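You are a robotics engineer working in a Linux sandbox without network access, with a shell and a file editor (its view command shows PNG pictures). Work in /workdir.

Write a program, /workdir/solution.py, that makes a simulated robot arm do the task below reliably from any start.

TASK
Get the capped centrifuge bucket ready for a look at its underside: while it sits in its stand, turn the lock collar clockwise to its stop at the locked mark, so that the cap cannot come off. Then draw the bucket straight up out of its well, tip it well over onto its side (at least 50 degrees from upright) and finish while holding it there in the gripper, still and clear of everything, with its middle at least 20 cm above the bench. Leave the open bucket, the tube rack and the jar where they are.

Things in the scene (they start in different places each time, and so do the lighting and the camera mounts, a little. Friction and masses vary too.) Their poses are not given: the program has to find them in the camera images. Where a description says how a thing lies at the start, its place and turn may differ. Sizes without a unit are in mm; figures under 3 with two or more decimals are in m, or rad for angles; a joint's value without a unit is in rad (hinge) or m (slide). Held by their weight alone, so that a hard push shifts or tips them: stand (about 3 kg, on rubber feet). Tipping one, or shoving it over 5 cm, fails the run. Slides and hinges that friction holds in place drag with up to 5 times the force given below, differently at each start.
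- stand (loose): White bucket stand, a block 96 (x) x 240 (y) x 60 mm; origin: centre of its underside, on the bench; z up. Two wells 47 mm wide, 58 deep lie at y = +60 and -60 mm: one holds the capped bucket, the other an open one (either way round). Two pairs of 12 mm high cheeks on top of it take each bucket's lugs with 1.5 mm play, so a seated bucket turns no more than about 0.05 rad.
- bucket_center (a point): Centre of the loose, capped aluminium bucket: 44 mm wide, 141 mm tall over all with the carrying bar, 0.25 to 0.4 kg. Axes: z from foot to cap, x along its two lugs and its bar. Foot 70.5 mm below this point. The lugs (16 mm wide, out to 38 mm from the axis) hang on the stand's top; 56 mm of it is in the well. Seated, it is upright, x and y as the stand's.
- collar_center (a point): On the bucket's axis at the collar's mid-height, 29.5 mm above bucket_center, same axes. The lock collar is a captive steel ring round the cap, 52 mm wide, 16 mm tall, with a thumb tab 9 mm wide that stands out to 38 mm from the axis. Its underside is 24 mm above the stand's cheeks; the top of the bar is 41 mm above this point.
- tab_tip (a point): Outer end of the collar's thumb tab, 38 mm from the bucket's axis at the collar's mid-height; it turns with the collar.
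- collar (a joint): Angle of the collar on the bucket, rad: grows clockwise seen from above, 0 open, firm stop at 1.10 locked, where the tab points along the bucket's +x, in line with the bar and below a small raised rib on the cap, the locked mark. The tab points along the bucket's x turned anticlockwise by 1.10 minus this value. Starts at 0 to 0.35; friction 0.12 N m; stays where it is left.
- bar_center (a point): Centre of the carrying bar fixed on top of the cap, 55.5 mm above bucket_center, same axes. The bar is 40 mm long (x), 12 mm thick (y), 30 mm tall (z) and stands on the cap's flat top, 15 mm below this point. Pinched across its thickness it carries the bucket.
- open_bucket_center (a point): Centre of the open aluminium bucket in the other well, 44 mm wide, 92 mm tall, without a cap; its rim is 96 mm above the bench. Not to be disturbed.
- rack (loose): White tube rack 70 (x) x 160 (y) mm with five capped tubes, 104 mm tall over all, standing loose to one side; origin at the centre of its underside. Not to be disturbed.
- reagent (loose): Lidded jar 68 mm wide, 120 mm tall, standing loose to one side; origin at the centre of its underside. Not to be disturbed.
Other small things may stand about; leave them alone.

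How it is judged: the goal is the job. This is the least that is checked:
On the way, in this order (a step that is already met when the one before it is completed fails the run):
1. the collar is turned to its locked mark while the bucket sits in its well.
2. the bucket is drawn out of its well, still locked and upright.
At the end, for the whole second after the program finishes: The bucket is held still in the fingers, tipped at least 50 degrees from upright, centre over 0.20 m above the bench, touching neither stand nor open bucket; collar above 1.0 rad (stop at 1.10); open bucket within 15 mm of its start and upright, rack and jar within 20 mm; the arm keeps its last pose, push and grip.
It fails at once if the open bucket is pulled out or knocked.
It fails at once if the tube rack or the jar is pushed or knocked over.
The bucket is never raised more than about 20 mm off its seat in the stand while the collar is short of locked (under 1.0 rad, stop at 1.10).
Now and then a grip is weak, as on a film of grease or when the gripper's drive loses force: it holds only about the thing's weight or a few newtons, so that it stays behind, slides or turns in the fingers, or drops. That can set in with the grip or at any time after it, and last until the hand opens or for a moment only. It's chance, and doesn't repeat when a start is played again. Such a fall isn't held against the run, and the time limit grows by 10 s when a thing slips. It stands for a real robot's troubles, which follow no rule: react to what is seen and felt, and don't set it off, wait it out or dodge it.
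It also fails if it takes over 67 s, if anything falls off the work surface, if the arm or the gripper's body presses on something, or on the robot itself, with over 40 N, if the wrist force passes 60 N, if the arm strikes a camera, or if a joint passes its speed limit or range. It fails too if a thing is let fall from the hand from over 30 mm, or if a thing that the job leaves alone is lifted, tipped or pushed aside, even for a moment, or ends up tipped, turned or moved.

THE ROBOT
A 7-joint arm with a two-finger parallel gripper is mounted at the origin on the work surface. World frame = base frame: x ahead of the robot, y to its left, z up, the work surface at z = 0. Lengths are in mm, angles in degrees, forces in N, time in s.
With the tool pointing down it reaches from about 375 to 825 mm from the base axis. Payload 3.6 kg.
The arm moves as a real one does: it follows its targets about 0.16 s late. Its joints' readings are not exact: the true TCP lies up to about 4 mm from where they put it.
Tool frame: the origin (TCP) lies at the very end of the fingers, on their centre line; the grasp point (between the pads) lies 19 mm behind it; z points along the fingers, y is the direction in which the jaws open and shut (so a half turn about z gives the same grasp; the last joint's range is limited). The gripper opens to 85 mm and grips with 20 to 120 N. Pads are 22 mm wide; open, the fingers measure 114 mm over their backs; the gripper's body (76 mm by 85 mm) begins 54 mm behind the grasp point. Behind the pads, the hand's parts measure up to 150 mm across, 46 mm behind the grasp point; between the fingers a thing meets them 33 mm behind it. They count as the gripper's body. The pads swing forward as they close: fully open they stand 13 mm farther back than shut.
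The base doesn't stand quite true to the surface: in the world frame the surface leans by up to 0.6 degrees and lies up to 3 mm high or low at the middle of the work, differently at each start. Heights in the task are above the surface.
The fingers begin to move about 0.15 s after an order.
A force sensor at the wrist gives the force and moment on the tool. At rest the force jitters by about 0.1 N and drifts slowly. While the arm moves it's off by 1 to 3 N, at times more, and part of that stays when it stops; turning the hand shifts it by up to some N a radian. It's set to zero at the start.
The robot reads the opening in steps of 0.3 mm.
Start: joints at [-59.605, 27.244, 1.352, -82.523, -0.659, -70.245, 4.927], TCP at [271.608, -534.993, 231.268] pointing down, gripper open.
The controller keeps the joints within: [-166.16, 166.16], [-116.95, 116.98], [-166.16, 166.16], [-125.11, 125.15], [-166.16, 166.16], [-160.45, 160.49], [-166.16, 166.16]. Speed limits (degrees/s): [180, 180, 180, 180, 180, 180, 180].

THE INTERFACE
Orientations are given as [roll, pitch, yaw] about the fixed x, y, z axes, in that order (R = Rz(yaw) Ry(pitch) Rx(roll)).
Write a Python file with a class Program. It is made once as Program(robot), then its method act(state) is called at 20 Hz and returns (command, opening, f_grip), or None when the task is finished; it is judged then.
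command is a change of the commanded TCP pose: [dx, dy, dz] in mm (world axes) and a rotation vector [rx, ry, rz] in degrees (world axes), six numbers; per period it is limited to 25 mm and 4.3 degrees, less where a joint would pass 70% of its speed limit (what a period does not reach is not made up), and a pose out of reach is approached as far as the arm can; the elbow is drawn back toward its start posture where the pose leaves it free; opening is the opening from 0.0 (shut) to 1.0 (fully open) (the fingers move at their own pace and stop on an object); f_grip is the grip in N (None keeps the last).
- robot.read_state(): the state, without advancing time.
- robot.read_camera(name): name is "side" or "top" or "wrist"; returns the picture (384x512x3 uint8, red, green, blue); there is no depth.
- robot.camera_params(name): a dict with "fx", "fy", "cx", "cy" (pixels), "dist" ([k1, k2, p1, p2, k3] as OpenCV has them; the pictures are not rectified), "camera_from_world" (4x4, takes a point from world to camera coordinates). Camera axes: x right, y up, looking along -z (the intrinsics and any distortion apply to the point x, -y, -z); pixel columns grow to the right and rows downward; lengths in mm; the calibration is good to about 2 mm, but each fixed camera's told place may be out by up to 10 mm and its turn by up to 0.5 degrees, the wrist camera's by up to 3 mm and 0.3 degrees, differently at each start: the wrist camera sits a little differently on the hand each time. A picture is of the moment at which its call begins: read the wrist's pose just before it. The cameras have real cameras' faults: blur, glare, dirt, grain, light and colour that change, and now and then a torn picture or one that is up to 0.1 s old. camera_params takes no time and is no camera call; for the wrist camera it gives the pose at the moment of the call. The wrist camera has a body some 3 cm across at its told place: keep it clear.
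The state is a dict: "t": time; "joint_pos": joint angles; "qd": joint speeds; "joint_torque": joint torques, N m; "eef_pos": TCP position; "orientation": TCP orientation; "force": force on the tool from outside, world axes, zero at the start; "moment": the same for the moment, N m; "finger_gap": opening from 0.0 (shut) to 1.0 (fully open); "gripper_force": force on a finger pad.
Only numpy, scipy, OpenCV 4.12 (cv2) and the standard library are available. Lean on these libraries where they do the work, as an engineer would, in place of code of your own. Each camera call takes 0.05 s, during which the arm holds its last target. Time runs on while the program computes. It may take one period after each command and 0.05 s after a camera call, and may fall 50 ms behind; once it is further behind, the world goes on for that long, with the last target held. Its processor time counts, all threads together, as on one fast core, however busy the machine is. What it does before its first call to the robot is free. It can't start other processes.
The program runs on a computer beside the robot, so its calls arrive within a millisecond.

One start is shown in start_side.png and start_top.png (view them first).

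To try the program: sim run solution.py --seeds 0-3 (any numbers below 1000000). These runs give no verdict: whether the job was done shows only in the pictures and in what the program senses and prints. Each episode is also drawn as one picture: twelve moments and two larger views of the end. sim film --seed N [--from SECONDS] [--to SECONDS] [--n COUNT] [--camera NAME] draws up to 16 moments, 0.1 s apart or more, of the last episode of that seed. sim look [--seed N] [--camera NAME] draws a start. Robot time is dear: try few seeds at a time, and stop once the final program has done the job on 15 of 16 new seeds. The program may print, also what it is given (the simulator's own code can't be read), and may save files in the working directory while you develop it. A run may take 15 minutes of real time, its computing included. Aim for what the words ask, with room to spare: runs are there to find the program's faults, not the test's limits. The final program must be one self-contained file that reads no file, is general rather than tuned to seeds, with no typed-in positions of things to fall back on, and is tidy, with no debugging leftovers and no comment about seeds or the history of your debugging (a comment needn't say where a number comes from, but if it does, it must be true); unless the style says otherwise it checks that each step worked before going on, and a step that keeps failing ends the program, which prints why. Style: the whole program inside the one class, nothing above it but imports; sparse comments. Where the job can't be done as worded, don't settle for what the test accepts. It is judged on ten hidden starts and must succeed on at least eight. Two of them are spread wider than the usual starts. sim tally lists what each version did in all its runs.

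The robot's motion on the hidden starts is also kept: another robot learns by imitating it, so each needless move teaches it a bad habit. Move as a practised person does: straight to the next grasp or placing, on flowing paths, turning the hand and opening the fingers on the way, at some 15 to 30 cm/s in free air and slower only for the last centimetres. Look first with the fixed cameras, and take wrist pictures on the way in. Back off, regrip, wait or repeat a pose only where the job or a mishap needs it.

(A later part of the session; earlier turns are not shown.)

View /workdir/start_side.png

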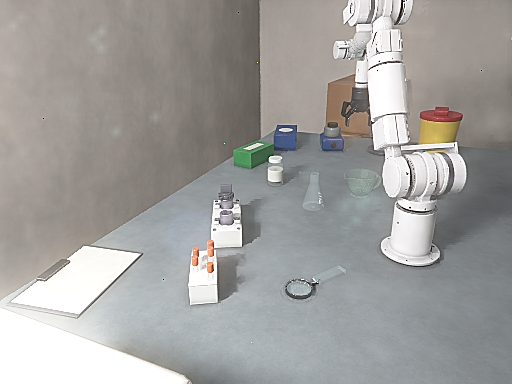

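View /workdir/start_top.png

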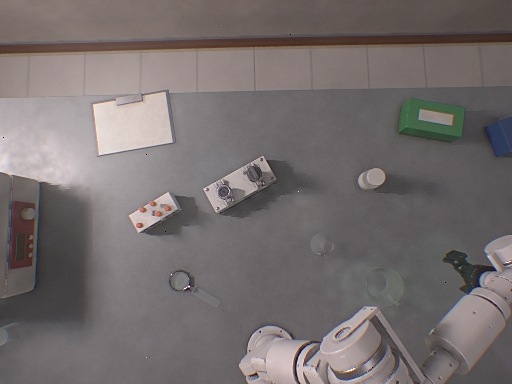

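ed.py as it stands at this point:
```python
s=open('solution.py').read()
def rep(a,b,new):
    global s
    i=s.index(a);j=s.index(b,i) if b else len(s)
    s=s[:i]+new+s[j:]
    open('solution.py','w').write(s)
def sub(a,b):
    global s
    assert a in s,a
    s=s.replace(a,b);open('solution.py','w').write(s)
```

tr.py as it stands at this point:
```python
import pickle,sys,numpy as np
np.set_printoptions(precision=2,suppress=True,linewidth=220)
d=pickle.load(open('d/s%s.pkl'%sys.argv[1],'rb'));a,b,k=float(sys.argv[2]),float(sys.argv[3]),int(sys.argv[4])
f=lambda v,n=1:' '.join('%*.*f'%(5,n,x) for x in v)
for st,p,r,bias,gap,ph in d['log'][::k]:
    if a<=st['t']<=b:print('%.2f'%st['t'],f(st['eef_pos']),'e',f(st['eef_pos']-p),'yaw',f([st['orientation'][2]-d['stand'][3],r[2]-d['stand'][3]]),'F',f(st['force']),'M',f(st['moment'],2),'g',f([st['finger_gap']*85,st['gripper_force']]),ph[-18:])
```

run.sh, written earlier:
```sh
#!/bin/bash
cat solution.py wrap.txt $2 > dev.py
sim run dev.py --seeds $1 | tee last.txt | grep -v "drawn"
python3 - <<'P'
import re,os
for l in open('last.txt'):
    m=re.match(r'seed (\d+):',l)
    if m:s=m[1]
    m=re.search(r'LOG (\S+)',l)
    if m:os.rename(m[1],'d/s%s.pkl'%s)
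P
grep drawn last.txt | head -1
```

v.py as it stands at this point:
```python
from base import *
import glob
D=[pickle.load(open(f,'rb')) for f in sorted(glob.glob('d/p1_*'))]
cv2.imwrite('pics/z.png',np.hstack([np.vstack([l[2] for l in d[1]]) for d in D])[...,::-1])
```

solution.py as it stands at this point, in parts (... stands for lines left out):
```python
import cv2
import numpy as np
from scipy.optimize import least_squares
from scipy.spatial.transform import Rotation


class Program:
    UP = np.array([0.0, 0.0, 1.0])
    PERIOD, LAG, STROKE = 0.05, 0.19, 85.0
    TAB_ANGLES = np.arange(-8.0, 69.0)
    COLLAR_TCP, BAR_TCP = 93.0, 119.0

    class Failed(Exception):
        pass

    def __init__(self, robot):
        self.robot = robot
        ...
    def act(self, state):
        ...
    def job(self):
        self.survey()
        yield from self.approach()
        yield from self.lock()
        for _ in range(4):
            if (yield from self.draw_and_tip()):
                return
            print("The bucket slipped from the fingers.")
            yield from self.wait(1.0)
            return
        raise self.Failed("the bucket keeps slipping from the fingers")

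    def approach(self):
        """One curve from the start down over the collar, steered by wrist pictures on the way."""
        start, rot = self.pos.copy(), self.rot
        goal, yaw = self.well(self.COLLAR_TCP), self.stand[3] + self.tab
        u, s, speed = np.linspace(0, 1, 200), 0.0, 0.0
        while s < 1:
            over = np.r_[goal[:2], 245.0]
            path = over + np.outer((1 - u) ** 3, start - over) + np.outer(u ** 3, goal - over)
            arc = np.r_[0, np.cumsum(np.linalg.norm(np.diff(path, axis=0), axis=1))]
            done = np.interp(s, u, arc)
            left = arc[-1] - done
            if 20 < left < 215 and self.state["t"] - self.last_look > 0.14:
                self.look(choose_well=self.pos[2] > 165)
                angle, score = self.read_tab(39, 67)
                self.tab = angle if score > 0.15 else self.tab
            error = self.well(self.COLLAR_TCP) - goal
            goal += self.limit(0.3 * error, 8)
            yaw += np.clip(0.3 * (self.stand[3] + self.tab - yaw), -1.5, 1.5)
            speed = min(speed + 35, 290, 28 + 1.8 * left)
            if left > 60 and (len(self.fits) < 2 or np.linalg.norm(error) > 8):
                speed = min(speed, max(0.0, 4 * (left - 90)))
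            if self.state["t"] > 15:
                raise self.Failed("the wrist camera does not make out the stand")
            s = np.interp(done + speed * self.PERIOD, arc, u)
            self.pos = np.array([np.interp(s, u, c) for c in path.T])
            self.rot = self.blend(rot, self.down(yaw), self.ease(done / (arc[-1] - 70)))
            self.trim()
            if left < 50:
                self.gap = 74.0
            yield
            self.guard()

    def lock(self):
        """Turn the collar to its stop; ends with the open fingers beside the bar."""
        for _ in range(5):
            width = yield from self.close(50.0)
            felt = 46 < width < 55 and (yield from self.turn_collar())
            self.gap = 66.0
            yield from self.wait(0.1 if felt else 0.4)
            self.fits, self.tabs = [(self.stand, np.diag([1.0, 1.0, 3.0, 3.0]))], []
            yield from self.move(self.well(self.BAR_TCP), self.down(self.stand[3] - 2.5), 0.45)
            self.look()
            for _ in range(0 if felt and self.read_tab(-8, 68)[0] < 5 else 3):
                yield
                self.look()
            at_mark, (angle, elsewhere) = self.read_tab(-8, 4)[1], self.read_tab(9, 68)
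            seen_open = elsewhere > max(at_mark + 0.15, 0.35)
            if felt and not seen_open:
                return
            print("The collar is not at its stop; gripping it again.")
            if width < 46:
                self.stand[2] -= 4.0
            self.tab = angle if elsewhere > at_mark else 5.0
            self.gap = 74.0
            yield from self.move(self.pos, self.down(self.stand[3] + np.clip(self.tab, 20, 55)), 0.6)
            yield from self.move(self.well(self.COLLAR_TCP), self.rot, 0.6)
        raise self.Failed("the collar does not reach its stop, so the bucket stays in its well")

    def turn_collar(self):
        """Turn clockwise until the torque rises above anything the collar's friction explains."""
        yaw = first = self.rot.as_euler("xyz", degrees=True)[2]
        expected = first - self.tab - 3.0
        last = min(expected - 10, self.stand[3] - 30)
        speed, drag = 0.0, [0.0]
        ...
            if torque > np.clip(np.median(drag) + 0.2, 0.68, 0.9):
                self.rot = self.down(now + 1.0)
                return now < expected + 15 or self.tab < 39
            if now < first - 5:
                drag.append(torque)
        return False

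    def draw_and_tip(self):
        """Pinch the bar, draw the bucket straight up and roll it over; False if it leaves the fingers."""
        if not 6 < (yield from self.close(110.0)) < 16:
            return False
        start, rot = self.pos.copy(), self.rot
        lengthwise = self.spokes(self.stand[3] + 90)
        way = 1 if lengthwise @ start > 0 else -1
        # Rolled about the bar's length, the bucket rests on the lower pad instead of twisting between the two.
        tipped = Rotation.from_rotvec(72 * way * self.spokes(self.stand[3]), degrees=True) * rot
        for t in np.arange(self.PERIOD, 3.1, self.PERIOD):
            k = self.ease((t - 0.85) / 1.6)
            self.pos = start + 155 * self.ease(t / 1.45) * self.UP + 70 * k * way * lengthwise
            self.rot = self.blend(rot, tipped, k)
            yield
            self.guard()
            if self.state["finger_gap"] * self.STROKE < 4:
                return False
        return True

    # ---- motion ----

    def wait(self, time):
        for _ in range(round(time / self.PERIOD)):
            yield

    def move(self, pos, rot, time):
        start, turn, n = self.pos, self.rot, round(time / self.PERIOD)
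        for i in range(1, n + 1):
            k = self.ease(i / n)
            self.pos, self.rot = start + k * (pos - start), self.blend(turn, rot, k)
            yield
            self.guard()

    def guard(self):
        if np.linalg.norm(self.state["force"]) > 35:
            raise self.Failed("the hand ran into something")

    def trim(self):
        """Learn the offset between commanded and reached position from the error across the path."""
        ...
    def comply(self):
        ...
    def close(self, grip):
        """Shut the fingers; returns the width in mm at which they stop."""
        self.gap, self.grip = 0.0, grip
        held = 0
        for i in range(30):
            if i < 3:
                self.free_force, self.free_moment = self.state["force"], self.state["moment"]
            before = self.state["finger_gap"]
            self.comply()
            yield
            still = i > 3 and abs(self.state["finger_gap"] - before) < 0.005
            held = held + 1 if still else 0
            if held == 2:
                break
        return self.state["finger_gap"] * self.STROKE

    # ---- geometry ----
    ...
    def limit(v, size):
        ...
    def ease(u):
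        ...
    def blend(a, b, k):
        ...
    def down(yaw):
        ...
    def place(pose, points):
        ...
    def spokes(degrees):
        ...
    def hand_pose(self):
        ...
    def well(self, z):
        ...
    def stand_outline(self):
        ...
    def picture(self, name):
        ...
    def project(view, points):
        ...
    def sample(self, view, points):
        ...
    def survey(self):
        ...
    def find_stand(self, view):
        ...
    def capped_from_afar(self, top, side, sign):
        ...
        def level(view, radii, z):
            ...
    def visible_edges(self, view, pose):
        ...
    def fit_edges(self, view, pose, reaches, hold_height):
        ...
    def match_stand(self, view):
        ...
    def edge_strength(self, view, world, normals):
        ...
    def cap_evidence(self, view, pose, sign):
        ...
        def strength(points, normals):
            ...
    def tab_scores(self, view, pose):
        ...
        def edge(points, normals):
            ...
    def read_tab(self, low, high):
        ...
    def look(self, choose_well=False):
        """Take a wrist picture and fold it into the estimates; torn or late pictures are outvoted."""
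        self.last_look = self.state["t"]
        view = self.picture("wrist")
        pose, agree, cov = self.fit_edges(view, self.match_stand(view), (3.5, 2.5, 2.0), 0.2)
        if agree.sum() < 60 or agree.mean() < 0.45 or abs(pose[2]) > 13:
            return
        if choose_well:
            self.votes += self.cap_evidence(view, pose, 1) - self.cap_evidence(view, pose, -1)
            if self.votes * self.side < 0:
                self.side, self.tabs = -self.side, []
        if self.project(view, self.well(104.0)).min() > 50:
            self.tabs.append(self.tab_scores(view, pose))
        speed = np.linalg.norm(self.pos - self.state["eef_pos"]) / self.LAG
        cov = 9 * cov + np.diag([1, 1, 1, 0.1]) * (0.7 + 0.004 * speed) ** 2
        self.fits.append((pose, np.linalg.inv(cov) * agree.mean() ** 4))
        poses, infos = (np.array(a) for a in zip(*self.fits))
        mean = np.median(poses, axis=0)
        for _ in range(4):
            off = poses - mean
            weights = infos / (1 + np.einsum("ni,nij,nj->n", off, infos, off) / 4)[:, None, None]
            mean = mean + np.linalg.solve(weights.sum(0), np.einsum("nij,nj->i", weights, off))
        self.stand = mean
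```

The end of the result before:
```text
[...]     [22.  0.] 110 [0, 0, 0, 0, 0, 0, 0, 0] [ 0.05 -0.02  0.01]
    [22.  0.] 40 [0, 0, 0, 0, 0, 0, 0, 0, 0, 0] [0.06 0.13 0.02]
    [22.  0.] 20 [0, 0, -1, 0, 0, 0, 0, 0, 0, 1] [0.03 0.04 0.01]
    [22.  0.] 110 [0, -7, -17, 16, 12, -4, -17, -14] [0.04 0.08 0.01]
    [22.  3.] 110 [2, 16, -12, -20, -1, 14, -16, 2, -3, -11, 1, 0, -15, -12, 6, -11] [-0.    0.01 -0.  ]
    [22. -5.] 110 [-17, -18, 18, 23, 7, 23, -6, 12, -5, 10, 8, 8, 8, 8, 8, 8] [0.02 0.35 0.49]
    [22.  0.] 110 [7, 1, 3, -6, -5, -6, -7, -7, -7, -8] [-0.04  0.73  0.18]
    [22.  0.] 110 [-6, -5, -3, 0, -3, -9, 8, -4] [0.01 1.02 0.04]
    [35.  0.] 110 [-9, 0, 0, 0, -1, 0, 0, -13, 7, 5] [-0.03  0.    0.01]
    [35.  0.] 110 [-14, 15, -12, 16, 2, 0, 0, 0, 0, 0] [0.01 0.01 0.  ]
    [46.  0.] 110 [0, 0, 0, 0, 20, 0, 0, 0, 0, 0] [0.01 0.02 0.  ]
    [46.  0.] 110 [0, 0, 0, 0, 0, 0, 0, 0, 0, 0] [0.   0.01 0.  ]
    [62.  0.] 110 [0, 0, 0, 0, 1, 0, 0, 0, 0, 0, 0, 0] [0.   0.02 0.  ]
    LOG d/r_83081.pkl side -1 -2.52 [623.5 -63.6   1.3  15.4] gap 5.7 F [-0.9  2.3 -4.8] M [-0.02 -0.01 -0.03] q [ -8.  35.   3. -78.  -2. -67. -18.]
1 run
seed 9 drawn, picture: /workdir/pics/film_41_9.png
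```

```bash
cd /workdir; sed -i "s/print(tgt,grip,q,/print(tgt,grip,round(s.state['gripper_force']),round(s.state['finger_gap']*85,1),q,/" x_chat.txt; ./run.sh 9 x_chat.txt; cp d/s9.pkl d/s9a.pkl; cp old/*.pkl d/
```

View /workdir/pics/film_41_9.png

```text
seed 9: ran (15.9 s)
  peaks (forces smoothed over 0.04 s; joint_speed as a share of its limit): {'wrist_N': 7.58, 'joint_speed': 0.92}
  printed:
    [22.  0.] 110 108 9.8 [0, 0, -3, 81, 75, 73, 90, 98, 75, -30, -122, 107, 35, -143] [-0.07 -0.01 -0.  ]
        [ -0.4  -1.8   0.6   1.8   0.3  -3.  115.7] [ -1.207 -62.472 -18.624] [-1.79 -0.65  0.15] [-0.067  0.024 -0.037] 107.8
        [-0.3 -1.4  0.5  1.5 -0.3 -2.  23.8] [ -1.222 -62.614 -18.704] [-1.79 -0.67  0.13] [-0.047  0.023 -0.031] 107.8
        [  -0.3   -0.7    0.4    0.7   -0.8   -1.9 -138.3] [ -1.233 -62.698 -18.603] [-1.82 -0.68  0.14] [-0.054 -0.054 -0.032] 107.9
        [ -0.3  -0.3   0.4   0.2   0.5  -0.3 130.3] [ -1.245 -62.751 -18.595] [-1.84 -0.67  0.15] [-0.021  0.015 -0.034] 107.8
        [-0.3 -0.1  0.4  0.1 -0.3 -0.1  0.5] [ -1.257 -62.778 -18.651] [-1.85 -0.67  0.14] [-0.003  0.011 -0.042] 107.8
        [  -0.3   -0.1    0.2   -0.1   -0.8   -0.8 -126.6] [ -1.268 -62.791 -18.538] [-1.85 -0.67  0.13] [-0.033 -0.048 -0.035] 107.9
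        [ -0.2  -0.    0.3  -0.    0.4   0.5 141.2] [ -1.283 -62.796 -18.558] [-1.86 -0.67  0.15] [-0.013  0.018 -0.035] 107.8
        [ -0.3  -0.    0.3   0.1  -0.4   0.1 -25.5] [ -1.294 -62.798 -18.641] [-1.86 -0.67  0.16] [-0.016  0.003 -0.033] 107.8
    [22.  0.] 110 108 9.8 [115, 23, -138, 130, 0, -126, 141, -25] [ 0.    0.02 -0.  ]
    [22.  0.] 40 108 9.8 [-111, 150, -50, -90, 152, -77, -67, 150, -101, -37] [-0.01 -0.02 -0.  ]
    [22.  0.] 20 108 9.8 [143, -124, -6, 128, -142, 27, 109, -150, 62, 80] [ 0.01  0.05 -0.01]
    [22.  0.] 110 108 9.8 [-153, 94, 45, -146, 125, 6, -129, 144] [-0.02  0.11 -0.01]
    [22.  3.] 110 108 9.8 [-36, -99, 151, -84, -62, 146, -122, -17, 130, -146, 29, 99, -159, 75, 58, -154] [-0.01 -0.03 -0.  ]
    [22. -5.] 110 108 9.8 [117, 12, -126, 152, -33, 7, 8, 8, 8, 8, 8, 8, 8, 45, -109, -4] [-0.01 -0.   -0.01]
    [22.  0.] 110 108 9.8 [140, -147, 43, 87, -162, 82, 43, -153, 122, -31] [-0.18  0.61 -0.01]
    [22.  0.] 110 108 9.8 [-109, 151, -104, -34, 140, -142, 26, 105] [ 0.01  0.06 -0.  ]
    [35.  0.] 110 108 9.8 [-158, 89, 46, -147, 139, -22, -105, 156, -84, -51] [-0.01 -0.03 -0.01]
    [35.  0.] 110 108 9.8 [91, -2, 17, 0, 0, 0, 0, 0, 0, 0] [0.   0.01 0.  ]
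    [46.  0.] 110 108 9.8 [0, 0, 0, 0, 0, 0, 0, 0, 0, 0] [0.   0.02 0.  ]
    [46.  0.] 110 108 9.8 [0, 0, 0, 0, 0, 0, 0, 0, 0, 0] [-0.    0.01  0.  ]
    [62.  0.] 110 108 9.8 [0, 0, 0, 0, 0, 0, 0, 0, 0, 0, 0, 0] [0.   0.01 0.  ]
    LOG d/r_83081.pkl side -1 -2.49 [623.5 -63.6   1.3  15.4] gap 9.8 F [-1.   2.5 -3.9] M [-0.02 -0.01 -0.03] q [ -8.  35.   3. -78.  -2. -67. -18.]
1 run
seed 9 drawn, picture: /workdir/pics/film_42_9.png
```

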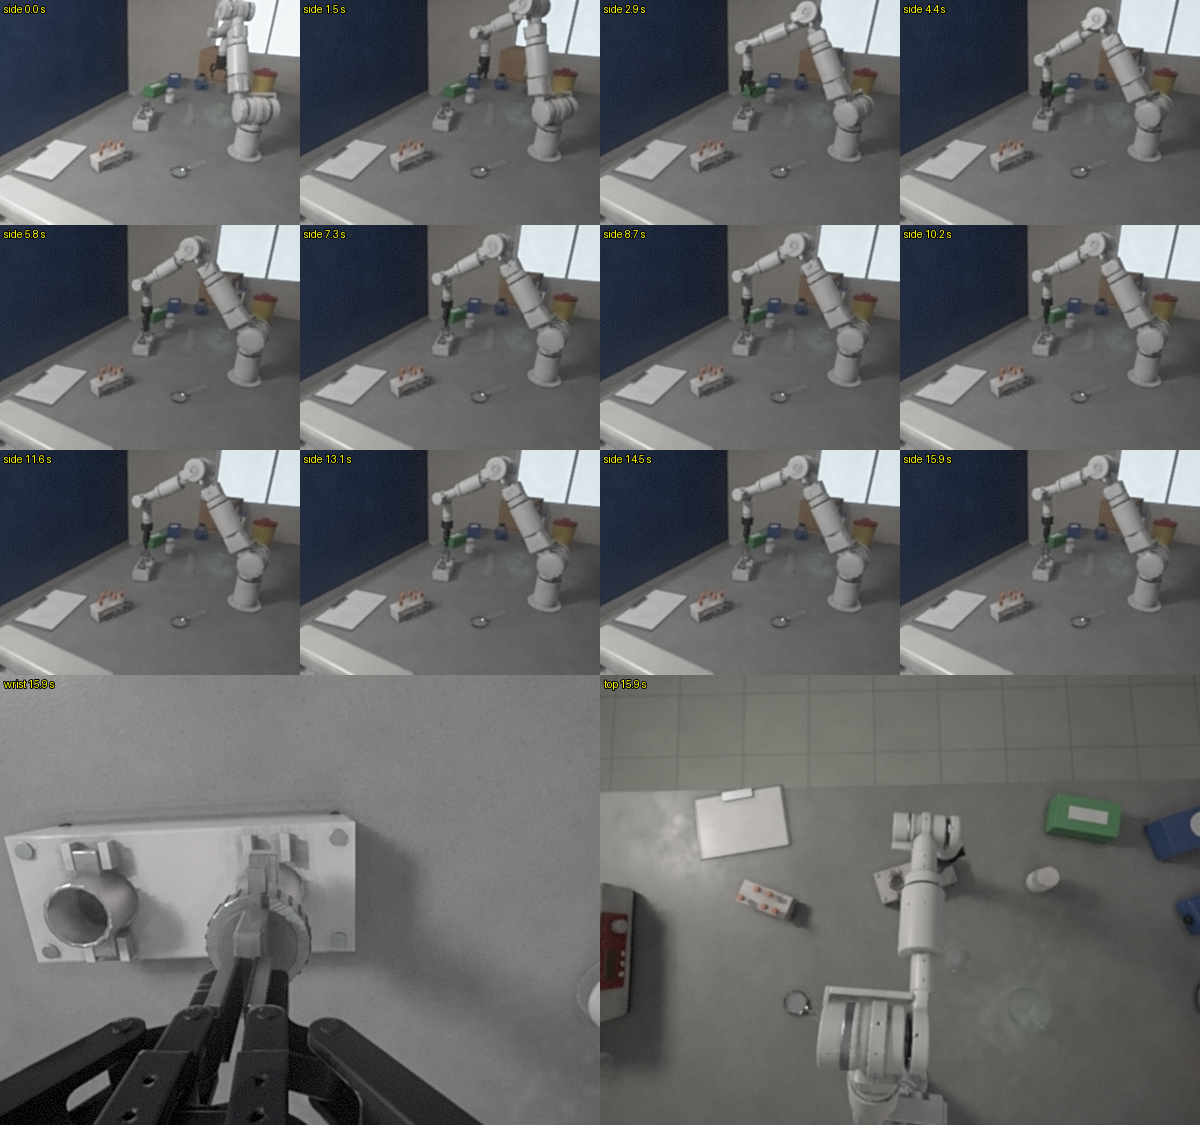

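```bash
cd /workdir; python3 - <<'E'
from ed import *
rep("        for _ in range(4):\n            if (yield from self.draw","    def approach(",'''        for _ in range(4):
            yield from self.pinch_bar()
            if (yield from self.draw_and_tip()):
                return
            yield from self.return_to_bar()
        raise self.Failed("the bucket keeps slipping from the fingers")

''')
sub("self.down(self.stand[3] - 2.5), 0.45)","self.down(self.stand[3]), 0.45)")
sub("self.gap = 66.0","self.gap = 63.0")
rep("    def draw_and_tip(","    # ---- motion",'''    def pinch_bar(self):
        for _ in range(4):
            self.width = yield from self.close(50.0)
            if 7 < self.width < 15 and self.grip_is_firm():
                return
            print("No firm grip on the bar; gripping it again.")
            self.gap = min(self.width + 14, self.STROKE)
            yield from self.wait(0.35)
            if self.width > 30:
                yield from self.move(self.pos + 11 * self.UP, self.rot, 0.4)
            elif self.width < 3:
                break
        raise self.Failed("the fingers get no firm grip on the bar")

    def draw_and_tip(self):
        """Draw the bucket straight up and roll it over; False if it is no longer carried by the fingers."""
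        seat, rot = self.pos.copy(), self.rot
        lengthwise = self.spokes(self.stand[3] + 90)
        # Roll to the side that leaves the wrist at mid reach.
        way = min((1, -1), key=lambda w: abs(np.linalg.norm((seat - 210 * w * lengthwise)[:2]) - 560))
        # Rolled about the bar's length, the bucket rests on the lower pad instead of twisting between the two.
        tipped = Rotation.from_rotvec(self.TIP * way * self.spokes(self.stand[3]), degrees=True) * rot
        for t in np.arange(self.PERIOD, 2.8, self.PERIOD):
            if self.pos[2] - seat[2] < 50 and not self.grip_is_firm():
                print("The grip gives way; setting the bucket back.")
                yield from self.set_back(seat)
                return False
            if self.opening() < 3:
                break
            k = self.ease((t - 0.85) / 1.85)
            self.pos = seat + 155 * self.ease(t / 1.45) * self.UP + 70 * k * way * lengthwise
            self.rot = self.blend(rot, tipped, k)
            yield
            self.guard()
        yield from self.wait(0.4)
        if self.opening() < 3:
            print("The bucket slipped from the fingers.")
            return False
        if -self.hand_pose()[1].apply(self.UP)[2] > np.cos(np.radians(55)):
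            raise self.Failed("the arm cannot tip the bucket far enough")
        return True

    def set_back(self, seat):
        while self.pos[2] > seat[2] and self.state["force"][2] - self.free_force[2] < 4:
            self.pos = self.pos - 1.5 * self.UP
            yield
        self.pos[2] = max(self.pos[2], self.state["eef_pos"][2] - 2)

    def return_to_bar(self):
        self.gap = 63.0
        upright = self.down(self.stand[3])
        if self.pos[2] > self.well(180.0)[2]:
            yield from self.move(self.well(185.0), upright, 0.9 + (upright * self.rot.inv()).magnitude())
        else:
            yield from self.wait(0.4)
        yield from self.move(self.well(self.BAR_TCP), upright, 0.8)

''')
sub("    def guard(self):",'''    def opening(self):
        return self.state["finger_gap"] * self.STROKE

    def grip_is_firm(self):
        return self.state["gripper_force"] > 0.6 * self.grip and self.opening() > self.width - 2

    def guard(self):''')
sub('        return self.state["finger_gap"] * self.STROKE\n\n    # ---- geom','        return self.opening()\n\n    # ---- geom')
sub("    COLLAR_TCP,","    TIP = 80.0\n    COLLAR_TCP,")
E
cat >> x_dbg.txt <<'E'
_act=Program.act
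def _a(s,st):
    o=_act(s,st)
    if o is None:
        w=[(round(l[0]['t'],2),round(l[0]['gripper_force']),round(l[0]['finger_gap']*85,1)) for l in s._log if l[5].split('/')[-1] in('turn_collar','draw_and_tip') and l[0]['gripper_force']<35]
        if w:print('WEAK',w[::4])
    return o
Program.act=_a
E
./run.sh 8,9,11,14-18 x_dbg.txt
```

```text
seed 8: ran (11.85 s, 0.05 s of it while the program computed)
  peaks (forces smoothed over 0.04 s; joint_speed as a share of its limit): {'wrist_N': 4.3, 'joint_speed': 0.46}
  printed:
    turn True tab0 61.0 turned 63.3 stand [465.6, 98.8, 2.1, 15.9] 10; tab -5.0 0.32 1; tab 23.0 0.14 1; LOG d/r_426588.pkl side -1 -1.82 [465.7  99.2   2.1  15.9] gap 11.1 F [ 5.5  2.4 -8.6] M [-1.37 -0.42 -0.01] q [ -27.   38.   14.  -93.   55. -101.  -45.]
seed 9: ran (11.75 s)
  peaks (forces smoothed over 0.04 s; joint_speed as a share of its limit): {'wrist_N': 7.58, 'joint_speed': 0.37}
  printed:
    turn True tab0 48.0 turned 50.7 stand [623.6, -63.5, 1.4, 15.4] 10; tab -5.0 0.17 4; tab 14.0 0.15 4; LOG d/r_83081.pkl side -1 -2.49 [623.3 -63.9   1.2  15.4] gap 11.1 F [-0.5  1.7 -6.5] M [ 1.59  0.41 -0.04] q [  34.   51.  -37. -100.  -72.  -56.   51.]
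seed 11: ran (11.95 s)
  peaks (forces smoothed over 0.04 s; joint_speed as a share of its limit): {'wrist_N': 10.46, 'joint_speed': 0.31}
  printed:
    turn True tab0 61.0 turned 62.8 stand [457.0, 67.7, -3.0, -27.4] 11; tab -3.0 0.31 2; tab 12.0 0.18 2; LOG d/r_88904.pkl side -1 -2.32 [457.2  68.6  -3.1 -27.5] gap 11.1 F [ 3.4  4.2 -5.6] M [ 1.35 -0.66  0.05] q [  35.   44.  -13. -100.  -36. -106.   61.]
seed 14: ran (11.05 s, 0.05 s of it while the program computed)
  peaks (forces smoothed over 0.04 s; joint_speed as a share of its limit): {'wrist_N': 5.6, 'joint_speed': 0.41}
  printed:
    turn True tab0 46.0 turned 48.6 stand [478.6, -122.0, 2.1, 20.3] 11; tab -6.0 0.32 1; tab 23.0 0.16 1; LOG d/r_229539.pkl side -1 -3.35 [ 478.5 -121.8    2.1   20.3] gap 11.1 F [-0.1  1.3 -3.1] M [-1.41 -0.51 -0.01] q [ -44.   49.   21.  -71.   41. -121.  -40.]
seed 15: ran (11.6 s, 0.05 s of it while the program computed)
  peaks (forces smoothed over 0.04 s; joint_speed as a share of its limit): {'wrist_N': 9.27, 'joint_speed': 0.39}
  printed:
    turn True tab0 46.0 turned 47.8 stand [646.4, 48.0, 1.5, -26.6] 10; tab -1.0 0.36 1; tab 11.0 0.09 1; LOG d/r_18855.pkl side -1 -2.47 [647.   48.    1.5 -26.5] gap 10.8 F [-1.7 -1.1 -2.1] M [-1.41  0.62 -0.09] q [-39.  36.  23. -97.  76. -70. -39.]
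seed 16: ran (12.06 s, 0.06 s of it while the program computed)
  peaks (forces smoothed over 0.04 s; joint_speed as a share of its limit): {'wrist_N': 10.92, 'joint_speed': 0.37}
  printed:
    turn True tab0 58.0 turned 60.3 stand [537.7, 44.2, 6.9, -9.3] 11; tab 0.0 0.34 1; tab 23.0 0.18 1; LOG d/r_116782.pkl side 1 3.01 [537.8  44.4   6.8  -9.4] gap 10.8 F [ 2.7  3.7 -3.5] M [-1.38  0.16 -0.16] q [ -26.   33.   16. -102.   74.  -79.  -42.]
seed 17: ran (11.4 s, 0.05 s of it while the program computed)
  peaks (forces smoothed over 0.04 s; joint_speed as a share of its limit): {'wrist_N': 5.7, 'joint_speed': 0.34}
  printed:
    turn True tab0 54.0 turned 56.8 stand [670.3, -114.1, 2.7, -8.1] 10; tab -8.0 0.2 1; tab 25.0 0.11 1; LOG d/r_78249.pkl side -1 -2.97 [ 670.4 -114.3    2.7   -8.1] gap 10.8 F [-1.5 -2.4 -3.3] M [ 1.58 -0.27  0.07] q [ 21.  57. -28. -79. -56. -78.  38.]
seed 18: ran (11.4 s, 0.05 s of it while the program computed)
  peaks (forces smoothed over 0.04 s; joint_speed as a share of its limit): {'wrist_N': 10.94, 'joint_speed': 0.45}
  printed:
    turn True tab0 52.0 turned 54.0 stand [459.3, 23.3, 4.4, -24.4] 11; tab -4.0 0.45 1; tab 23.0 0.16 1; LOG d/r_15043.pkl side -1 -3.11 [459.4  23.5   4.4 -24.5] gap 10.8 F [-0.3 -2.2 -0.5] M [ 1.41 -0.58  0.07] q [  31.   41.  -13. -104.  -42. -101.   60.]
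    WEAK [(7.0, 35, 11.4)]
8 run
seed 8 drawn, picture: /workdir/pics/film_50_8.png
```

```bash
cd /workdir; cat > ends.py <<'E'
import pickle,sys,numpy as np,cv2
im=[]
for s in sys.argv[1:]:
    d=pickle.load(open('d/s%s.pkl'%s,'rb'));i=d['pics'][-1][3][100:330,110:330,::-1]
    i=cv2.resize((255*(i/i.max())**.6).astype(np.uint8),None,fx=1.7,fy=1.7,interpolation=cv2.INTER_CUBIC);cv2.putText(i,s,(5,20),0,.7,(0,0,255),2);im.append(i)
    L=d['log'];t=np.array([l[0]['t'] for l in L]);q=np.array([l[0]['joint_pos'][6] for l in L]);qd=np.array([l[0]['qd'][6] for l in L]);st=L[-1][0]
    print(s,'chatter',int(abs(qd-np.gradient(q,t)).max()),'end qd',abs(st['qd']).max().round(1),'z',st['eef_pos'][2].round(),st['orientation'].round(),'v',(np.linalg.norm(st['eef_pos']-L[-2][0]['eef_pos'])*20).round(1),'err',np.linalg.norm(st['eef_pos']-L[-1][1]).round(1))
while len(im)%4:im.append(0*im[0])
cv2.imwrite('pics/z.png',np.vstack([np.hstack(im[i:i+4]) for i in range(0,len(im),4)]))
E
python3 ends.py 8 9 11 14 15 16 17 18; python3 tr.py 18 0 12 3
```

View /workdir/pics/z.png

```text
8 chatter 26 end qd 4.7 z 275.0 [-100.   -0.   16.] v 3.9 err 0.9
9 chatter 28 end qd 2.4 z 277.0 [100.  -0.  16.] v 20.2 err 1.6
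11 chatter 4 end qd 1.9 z 273.0 [100.  -0. -27.] v 4.5 err 1.7
14 chatter 5 end qd 4.4 z 275.0 [-100.   -0.   20.] v 3.7 err 0.8
15 chatter 15 end qd 2.6 z 276.0 [-100.    0.  -26.] v 38.6 err 3.4
16 chatter 27 end qd 2.6 z 282.0 [-100.   -0.   -9.] v 4.5 err 0.8
17 chatter 16 end qd 0.8 z 278.0 [100.  -0.  -8.] v 1.5 err 0.9
18 chatter 10 end qd 2.6 z 279.0 [100.  -0. -25.] v 7.6 err 2.2
0.00 275.3 -533.9 231.0 e  -0.5  -1.7  -0.0 yaw -38.3 -38.3 F   0.0   0.0   0.0 M  0.00  0.01  0.00 g  85.1   0.0 approach
0.30 275.5 -533.8 232.0 e  -5.1 -16.6   0.5 yaw -38.3 -38.2 F  -0.3  -0.6   0.1 M -0.00 -0.00 -0.00 g  85.1   0.0 approach
0.45 272.3 -526.1 232.7 e -18.0 -38.9   0.4 yaw -39.0 -37.2 F  -1.3  -1.3   0.3 M -0.10  0.05 -0.00 g  85.1   0.0 approach
0.60 282.4 -500.0 232.8 e -21.0 -53.7  -0.6 yaw -38.1 -33.9 F  -1.0  -1.0   0.4 M -0.04 -0.08 -0.00 g  85.1   0.0 approach
0.75 297.7 -461.8 233.9 e -18.9 -56.9  -0.5 yaw -35.3 -28.3 F   0.2   0.2  -1.7 M -0.01  0.00 -0.01 g  85.1   0.0 approach
0.90 313.4 -419.7 234.9 e -16.6 -56.2  -0.5 yaw -30.3 -20.9 F   0.9  -0.0   0.2 M  0.02 -0.03  0.00 g  85.1   0.0 approach
1.05 326.5 -378.2 235.8 e -16.7 -56.2  -0.4 yaw -23.5 -12.3 F  -0.6  -1.8   0.7 M -0.00  0.00 -0.00 g  85.1   0.0 approach
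1.20 339.5 -336.7 236.5 e -17.1 -56.0  -0.2 yaw -15.3  -2.9 F   1.3  -1.9   0.4 M -0.00  0.00  0.01 g  85.1   0.0 approach
1.35 352.5 -295.1 236.9 e -17.4 -55.8   0.2 yaw  -6.1   6.9 F   0.1  -1.6   0.4 M -0.01 -0.00  0.02 g  85.1   0.0 approach
1.50 365.5 -253.5 237.0 e -17.6 -55.7   0.9 yaw   3.6  16.5 F   0.1  -0.7   0.0 M -0.01 -0.01  0.01 g  85.1   0.0 approach
1.65 378.7 -212.0 236.6 e -17.7 -55.6   2.3 yaw  13.2  25.5 F   0.1  -0.6  -0.3 M  0.01  0.00  0.03 g  85.1   0.0 approach
1.80 391.8 -170.6 235.0 e -17.8 -55.3   5.0 yaw  22.4  33.7 F  -1.7  -3.5   0.9 M  0.00 -0.00  0.04 g  85.1   0.0 approach
2.05 407.9 -117.1 229.9 e -11.5 -38.5   9.2 yaw  33.3  43.1 F   0.1  -4.2   0.7 M  0.01 -0.01  0.05 g  85.1   0.0 approach
2.25 417.2 -83.4 223.4 e -11.4 -35.3  23.1 yaw  41.7  50.2 F  -0.0  -2.0   1.1 M  0.02 -0.01  0.07 g  85.1   0.0 approach
2.50 426.8 -50.0 199.2 e  -5.7 -14.3  25.4 yaw  49.6  52.8 F   0.6  -1.7  -0.1 M  0.09 -0.01  0.08 g  85.1   0.0 approach
2.70 430.9 -37.4 176.3 e  -2.9  -4.9  24.8 yaw  52.3  52.9 F   2.0  -3.2   1.3 M -0.00 -0.01  0.08 g  85.1   0.0 approach
2.95 432.4 -33.2 150.8 e  -1.8  -1.5  16.2 yaw  52.6  52.4 F   1.6  -3.4   0.2 M  0.01  0.01  0.08 g  85.1   0.0 approach
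3.15 433.1 -32.4 135.8 e  -1.2  -0.9  14.1 yaw  52.1  52.2 F   1.3  -3.7   0.3 M -0.00 -0.00  0.08 g  74.4   0.0 approach
3.40 433.5 -32.0 120.8 e  -0.9  -0.5   9.0 yaw  51.8  52.1 F   0.7  -2.9   0.3 M -0.00  0.00  0.08 g  74.1   0.0 approach
3.55 433.9 -31.8 113.6 e  -0.6  -0.5   9.2 yaw  51.8  52.1 F   1.1  -3.0   0.3 M -0.00 -0.00  0.08 g  74.1   0.0 approach
3.70 434.1 -32.0 106.1 e  -0.4  -0.7   7.2 yaw  51.8  52.0 F   0.8  -3.0  -0.4 M -0.00  0.00  0.09 g  74.1   0.0 approach
3.85 434.2 -31.7 100.0 e  -0.3  -0.4   2.5 yaw  51.7  52.0 F   0.8  -2.7   0.6 M -0.00 -0.00  0.09 g  74.1   0.0 lock/close
4.00 433.7 -31.5  97.0 e  -0.8  -0.2  -0.4 yaw  51.7  52.0 F   1.3  -2.9  -0.1 M -0.01 -0.01  0.08 g  68.4   0.0 lock/close
4.15 432.5 -31.8  96.5 e  -2.0  -0.5  -0.9 yaw  51.7  52.0 F   1.0  -2.0   6.4 M  0.16 -0.01  0.10 g  50.0  51.5 lock/close
4.30 432.5 -31.7  96.5 e  -2.0  -0.4  -0.9 yaw  51.7  49.8 F   1.2  -3.0   7.0 M  0.04 -0.01  0.10 g  50.0  51.7 /_turn/turn_collar
4.45 432.6 -31.7  96.5 e  -1.9  -0.4  -0.9 yaw  50.1  41.3 F   0.6  -2.9   6.7 M  0.06  0.02  0.14 g  50.0  51.7 /_turn/turn_collar
4.60 432.3 -31.6  96.5 e  -2.2  -0.2  -0.9 yaw  43.7  31.5 F   0.8  -1.9   8.2 M  0.12  0.02  0.55 g  50.0  51.6 /_turn/turn_collar
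4.75 432.2 -31.1  96.5 e  -2.3   0.3  -0.9 yaw  34.6  21.8 F  -0.4  -2.0   7.4 M  0.40  0.12  0.55 g  50.0  51.7 /_turn/turn_collar
4.90 432.2 -30.6  96.5 e  -2.4   0.8  -0.9 yaw  24.9  12.0 F  -0.2   1.4   9.8 M  0.68  0.19  0.54 g  50.0  51.8 /_turn/turn_collar
5.05 432.2 -30.1  96.5 e  -2.3   1.2  -0.9 yaw  15.2   3.0 F  -2.2   2.1   9.0 M  0.96  0.19  0.53 g  50.0  51.9 /_turn/turn_collar
5.20 432.3 -29.6  96.5 e  -2.1   1.6  -0.9 yaw   6.2  -0.9 F  -1.1   3.3   9.4 M  1.14  0.12  0.51 g  50.0  51.9 /_turn/turn_collar
5.35 432.4 -29.3  96.5 e  -1.9   1.7  -0.9 yaw   0.7  -2.6 F  -0.7   3.8   9.1 M  1.17  0.04  0.50 g  50.0  51.8 /_turn/turn_collar
5.50 432.5 -29.2  96.5 e  -1.8   1.6  -0.9 yaw  -1.8  -4.3 F  -0.4   3.8   8.1 M  1.14 -0.04  0.70 g  50.0  51.8 /_turn/turn_collar
5.65 432.5 -29.1  96.6 e  -1.8   1.7  -1.8 yaw  -2.7  -1.2 F  -0.5   3.1   7.8 M  1.04 -0.06  1.17 g  50.0  51.7 lock/move
5.80 432.7 -30.6  96.3 e  -1.7   0.4 -12.0 yaw  -2.2  -0.7 F  -0.4  -1.6  -0.6 M -0.01 -0.01  0.02 g  62.4   0.0 lock/move
5.95 431.9 -33.3 102.2 e  -2.6  -2.0 -17.9 yaw  -1.7  -0.1 F  -0.3  -1.2   0.1 M -0.00 -0.01  0.02 g  63.0   0.0 lock/move
6.10 433.5 -32.9 114.6 e  -1.0  -1.5  -8.8 yaw  -1.0   0.0 F  -0.9  -0.6   0.0 M -0.00 -0.01  0.02 g  63.0   0.0 pinch_bar/close
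6.30 434.0 -31.2 121.8 e  -0.5   0.2  -1.6 yaw  -0.4   0.0 F  -0.3  -1.3  -0.1 M -0.00 -0.01  0.02 g  63.0   0.0 pinch_bar/close
6.45 434.1 -30.8 122.4 e  -0.5   0.5  -1.0 yaw  -0.3   0.0 F  -0.1  -1.5   0.1 M -0.01 -0.01  0.01 g  42.4   0.0 pinch_bar/close
6.60 434.1 -30.8 122.6 e  -0.4   0.6  -0.8 yaw  -0.2   0.0 F   0.1  -1.5  -0.2 M -0.00 -0.01  0.02 g  19.9   0.0 pinch_bar/close
6.75 434.3 -30.7 122.8 e  -0.2   0.6  -0.6 yaw  -0.1   0.0 F   0.0  -1.5   0.1 M  0.02  0.01  0.02 g  11.1  51.6 pinch_bar/close
6.90 434.3 -30.7 122.8 e  -0.2   0.7  -5.3 yaw  -0.2   0.0 F   0.2  -1.3  -0.6 M  0.10 -0.09  0.02 g  11.1  51.6 draw_and_tip
7.05 433.6 -30.8 125.6 e  -0.9   0.5 -15.0 yaw  -0.2   0.0 F  -0.6  -1.3  -4.2 M  0.03 -0.02  0.02 g  10.8  54.8 draw_and_tip
7.20 434.0 -31.0 136.0 e  -0.5   0.4 -23.0 yaw  -0.3   0.0 F  -0.4  -1.0  -3.8 M  0.00 -0.02  0.02 g  10.8  54.8 draw_and_tip
7.35 434.2 -31.5 152.6 e  -0.3  -0.1 -28.4 yaw  -0.3   0.0 F   1.0  -1.6  -5.3 M  0.03 -0.03  0.01 g  10.8  54.8 draw_and_tip
7.50 434.3 -31.6 173.5 e  -0.3  -0.2 -31.4 yaw  -0.3   0.0 F   0.4  -1.2  -3.5 M -0.01 -0.01  0.01 g  10.8  54.8 draw_and_tip
7.65 434.3 -31.7 196.8 e  -0.2  -0.2 -31.7 yaw  -0.3   0.0 F   0.8  -1.4  -3.2 M -0.00 -0.01  0.01 g  10.8  54.8 draw_and_tip
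7.80 434.0 -32.6 220.4 e   0.4   0.8 -29.2 yaw  -0.4   0.0 F   0.5  -0.6  -4.0 M  0.04 -0.02  0.02 g  10.8  54.8 draw_and_tip
7.95 432.9 -37.2 242.3 e   1.1   0.1 -23.9 yaw  -0.8   0.0 F  -0.9  -3.4  -4.0 M  0.06 -0.06  0.02 g  10.8  54.9 draw_and_tip
8.10 431.1 -40.0 260.6 e   1.8   2.8 -15.7 yaw  -0.8   0.0 F   0.1  -0.5  -4.0 M  0.24 -0.09  0.02 g  10.8  54.8 draw_and_tip
8.25 428.5 -45.1 274.2 e   2.3   4.3  -4.3 yaw  -0.8   0.0 F  -1.7  -2.0  -2.6 M  0.30 -0.13  0.03 g  10.8  54.9 draw_and_tip
8.40 425.5 -51.3 278.7 e   2.6   5.5   0.3 yaw  -0.7   0.0 F  -1.1  -2.8  -3.1 M  0.48 -0.22  0.03 g  10.8  54.9 draw_and_tip
8.55 422.2 -58.2 279.2 e   2.8   6.3   0.7 yaw  -0.7   0.0 F   0.0  -2.5  -2.7 M  0.67 -0.29  0.04 g  10.8  54.9 draw_and_tip
8.70 419.6 -64.1 278.9 e   3.6   8.0   0.4 yaw  -0.6   0.0 F  -1.4  -3.1  -2.0 M  0.89 -0.38  0.05 g  10.8  55.0 draw_and_tip
8.85 418.3 -69.8 279.3 e   5.7   9.6   0.9 yaw  -0.3   0.0 F   0.6  -2.4  -2.4 M  1.04 -0.48  0.10 g  10.8  55.0 draw_and_tip
9.00 415.5 -75.3 278.8 e   5.7  10.3   0.4 yaw  -0.1   0.0 F  -0.4  -2.9  -1.4 M  1.26 -0.53  0.06 g  10.8  55.1 draw_and_tip
9.15 412.6 -82.0 278.5 e   5.0   8.5   0.0 yaw  -0.1   0.0 F  -0.4  -2.2  -1.0 M  1.30 -0.54  0.06 g  10.8  55.2 draw_and_tip
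9.30 410.2 -87.4 278.2 e   4.2   6.5  -0.3 yaw  -0.1   0.0 F   0.2  -2.0  -1.0 M  1.36 -0.57  0.06 g  10.8  55.2 draw_and_tip
9.45 408.3 -91.4 278.1 e   2.8   3.7  -0.3 yaw  -0.0   0.0 F  -1.2  -2.8  -1.0 M  1.37 -0.57  0.07 g  10.8  55.2 draw_and_tip
9.60 406.4 -94.2 277.8 e   0.9   0.9  -0.6 yaw  -0.1   0.0 F  -1.0  -2.5  -0.5 M  1.41 -0.58  0.06 g  10.8  55.3 draw_and_tip/wait
9.75 405.5 -95.6 278.0 e  -0.0  -0.6  -0.4 yaw  -0.3   0.0 F  -0.8  -2.5  -0.8 M  1.41 -0.57  0.06 g  10.8  55.3 draw_and_tip/wait
9.90 404.9 -96.8 278.8 e  -0.6  -1.7   0.3 yaw  -0.4   0.0 F  -0.5  -2.3  -0.0 M  1.36 -0.55  0.04 g  10.8  55.3 draw_and_tip/wait
```

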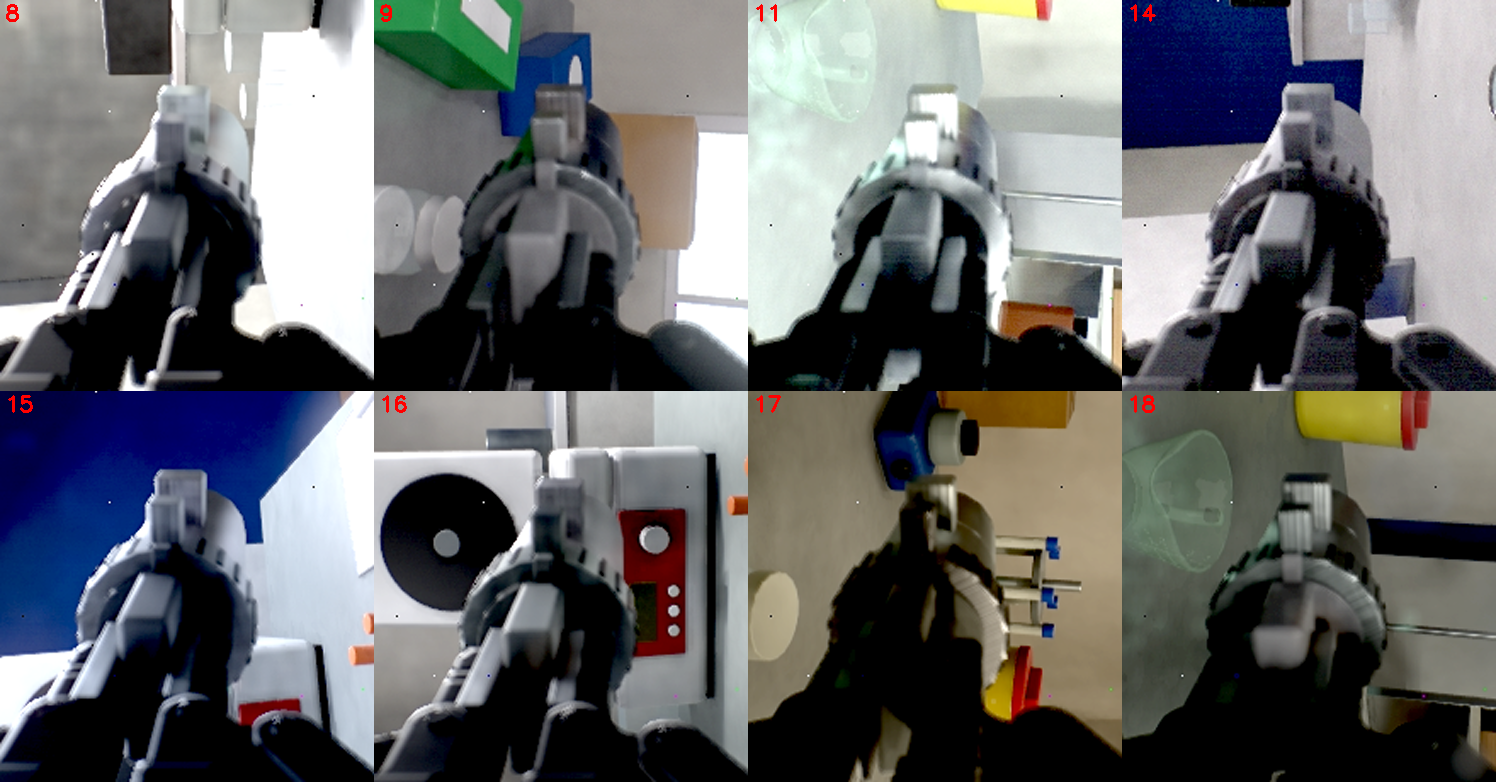

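```bash
cd /workdir; python3 - <<'E'
from ed import *
sub('''        for t in np.arange(self.PERIOD, 2.8, self.PERIOD):
            if self.pos[2] - seat[2] < 50 and not self.grip_is_firm():''','''        weak = 0
        for t in np.arange(self.PERIOD, 2.75, self.PERIOD):
            weak = 0 if self.grip_is_firm() else weak + 1
            if weak > 1 and self.pos[2] - seat[2] < 52:''')
sub('''        yield from self.wait(0.4)
        if self.opening() < 3:''','''        yield from self.settle()
        if self.opening() < 3:''')
rep("    def set_back(","    # ---- motion",'''    def set_back(self, seat):
        """Lower the bucket until the stand takes its weight or it is gone from the fingers."""
        while self.pos[2] > seat[2] and self.opening() > 3:
            if self.state["force"][2] - self.free_force[2] > 3:
                self.pos[2] = self.state["eef_pos"][2]
                break
            self.pos[2] -= min(2.5, 0.6 + 0.08 * (self.pos[2] - seat[2]))
            yield

    def return_to_bar(self):
        """Open the hand and bring it back round the bar, provided the bucket is seen in its well."""
        self.gap = 70.0
        upright = self.down(self.stand[3])
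        over = self.well(np.clip(self.pos[2] - self.stand[2], self.BAR_TCP, 175.0))
        yield from self.move(over, upright, 0.6 + np.linalg.norm(over - self.pos) / 300
                             + (upright * self.rot.inv()).magnitude())
        evidence = []
        for _ in range(3):
            yield
            evidence.append(self.cap_evidence(self.picture("wrist"), self.stand, self.side))
        print(np.round(evidence, 2))
        if np.median(evidence) < 0.03:
            raise self.Failed("the bucket has fallen outside its well")
        yield from self.move(self.well(self.BAR_TCP), upright, 0.3 + (self.pos[2] - self.BAR_TCP) / 100)

''')
sub("    def move(self, pos",'''    def settle(self):
        calm = 0
        for _ in range(50):
            before = self.state["eef_pos"]
            yield
            calm = calm + 1 if np.linalg.norm(self.state["eef_pos"] - before) < 0.2 else 0
            if calm == 6:
                return

    def move(self, pos''')
E
cat x_dbg.txt > x_fault.txt; cat >> x_fault.txt <<'E'
_act2=Program.act
def _b(s,st):
    o=_act2(s,st)
    if o is None:return o
    key=int(abs(s.robot.camera_params('top')['camera_from_world'][0,3])*1e4)
    ph,t0,gap={229539:('turn_collar',0.,53),18855:('turn_collar',0.6,53),116782:('turn_collar',0.1,53),78249:('draw_and_tip',0.3,16),15043:('draw_and_tip',0.75,16),88904:('draw_and_tip',1.1,16),83081:('draw_and_tip',1.45,16),426588:('draw_and_tip',2.0,30)}[key]
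    cur=s._log[-1][5].split('/')[-1]
    if cur==ph and not hasattr(s,'_t'):s._t=st['t']
    if hasattr(s,'_t') and not hasattr(s,'_done') and st['t']>=s._t+t0:
        if o[1]>0 or (ph!='turn_collar' and st['t']>s._t+t0+.3):s._done=1
        else:return o[0],gap/85,o[2]
    return o
Program.act=_b
E
./run.sh 14-18 x_fault.txt
```

```text
seed 14: ran (17.6 s, 0.05 s of it while the program computed)
  peaks (forces smoothed over 0.04 s; joint_speed as a share of its limit): {'wrist_N': 11.79, 'joint_speed': 0.48}
  printed:
    turn False tab0 46.0 turned 74.1 stand [478.6, -122.0, 2.0, 20.4] 11; tab -2.0 0.1 4; tab 42.0 0.73 4; The collar is not at its stop; gripping it again.
    turn True tab0 42.0 turned 44.3 stand [478.4, -121.7, 1.8, 20.3] 5; tab -6.0 0.39 1; tab 22.0 0.18 1; LOG d/r_229539.pkl side -1 -3.36 [ 478.5 -121.6    1.9   20.2] gap 11.1 F [ 0.1  1.3 -3.2] M [-1.41 -0.51 -0.01] q [ -44.   49.   21.  -71.   41. -120.  -40.]
    WEAK [(4.15, 0, 52.9), (4.35, 0, 52.9), (4.55, 0, 52.9), (4.75, 0, 52.9), (4.95, 0, 52.9), (5.15, 0, 52.9), (5.35, 0, 52.9), (5.55, 0, 52.9), (5.75, 0, 52.9), (5.95, 0, 52.9), (6.15, 0, 52.9), (6.35, 0, 52.9), (6.55, 1, 52.9), (6.75, 1, 52.9), (6.95, 3, 52.9), (7.15, 3, 52.9), (7.35, 6, 52.9)]
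seed 15: ran (18.65 s)
  peaks (forces smoothed over 0.04 s; joint_speed as a share of its limit): {'wrist_N': 12.43, 'joint_speed': 0.4}
  printed:
    turn False tab0 45.0 turned 73.5 stand [646.5, 48.2, 1.0, -26.6] 9; tab -2.0 0.09 4; tab 10.0 0.35 4; The collar is not at its stop; gripping it again.
    turn True tab0 10.0 turned 14.3 stand [649.1, 47.6, 1.1, -26.6] 5; tab -1.0 0.21 4; tab 11.0 0.15 4; LOG d/r_18855.pkl side -1 -2.25 [649.4  47.6   1.2 -26.6] gap 10.8 F [-1.6 -0.9 -1.9] M [-1.34  0.6  -0.06] q [-40.  36.  24. -97.  76. -70. -39.]
    WEAK [(5.3, 0, 52.9), (5.5, 0, 52.9), (5.7, 0, 52.9), (5.9, 0, 52.9), (6.1, 0, 52.9), (6.3, 0, 52.9), (6.5, 0, 52.9), (6.7, 0, 52.9), (6.9, 0, 52.9), (7.1, 0, 52.9), (7.3, 0, 52.9), (7.5, 0, 52.9), (7.7, 0, 52.9), (7.9, 0, 52.9)]
seed 16: ran (18.65 s)
  peaks (forces smoothed over 0.04 s; joint_speed as a share of its limit): {'wrist_N': 10.9, 'joint_speed': 0.42}
  printed:
    turn False tab0 58.0 turned 86.5 stand [537.5, 43.9, 6.8, -9.4] 11; tab -3.0 0.17 3; tab 36.0 0.63 3; The collar is not at its stop; gripping it again.
    turn True tab0 36.0 turned 39.4 stand [537.9, 44.4, 6.7, -9.4] 4; tab -1.0 0.51 1; tab 13.0 0.22 1; LOG d/r_116782.pkl side 1 3.31 [537.9  44.5   6.6  -9.4] gap 10.8 F [ 2.6  3.6 -3.4] M [-1.38  0.18 -0.15] q [ -26.   33.   16. -102.   74.  -79.  -42.]
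    WEAK [(5.0, 0, 52.9), (5.2, 1, 52.9), (5.4, 1, 52.9), (5.6, 1, 52.9), (5.8, 1, 52.9), (6.0, 0, 52.9), (6.2, 0, 52.9), (6.4, 0, 52.9), (6.6, 2, 52.9), (6.8, 7, 53.2), (7.0, 10, 53.2), (7.2, 9, 53.2), (7.4, 10, 53.2), (7.6, 10, 53.2), (7.8, 10, 53.2), (8.0, 10, 53.2), (8.2, 10, 53.2), (8.4, 10, 53.2)]
seed 17: ran (14.65 s)
  peaks (forces smoothed over 0.04 s; joint_speed as a share of its limit): {'wrist_N': 6.48, 'joint_speed': 0.37}
  printed:
    turn True tab0 54.0 turned 56.8 stand [670.3, -114.2, 3.1, -8.1] 10; tab 2.0 0.34 1; tab 23.0 0.17 1; The grip gives way; setting the bucket back.
    [0.18 0.17 0.16]
    LOG d/r_78249.pkl side -1 -2.73 [ 670.4 -114.2    3.1   -8.1] gap 11.1 F [-1.2 -2.1 -3. ] M [ 1.58 -0.27  0.07] q [ 21.  57. -27. -79. -57. -79.  38.]
    WEAK [(7.25, 0, 15.5)]
seed 18: ran (17.4 s)
  peaks (forces smoothed over 0.04 s; joint_speed as a share of its limit): {'wrist_N': 11.08, 'joint_speed': 0.43}
  printed:
    turn True tab0 52.0 turned 54.0 stand [459.3, 23.2, 4.7, -24.5] 11; tab -4.0 0.49 1; tab 23.0 0.18 1; The bucket slipped from the fingers.
    [0.21 0.22 0.25]
    LOG d/r_15043.pkl side -1 -3.1 [459.5  23.5   4.6 -24.5] gap 11.1 F [-0.5 -2.4 -0.3] M [ 1.41 -0.57  0.06] q [  32.   42.  -14. -104.  -41. -101.   60.]
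    WEAK [(7.7, 0, 15.5), (7.9, 0, 16.1)]
5 run
seed 14 drawn, picture: /workdir/pics/film_55_14.png
```

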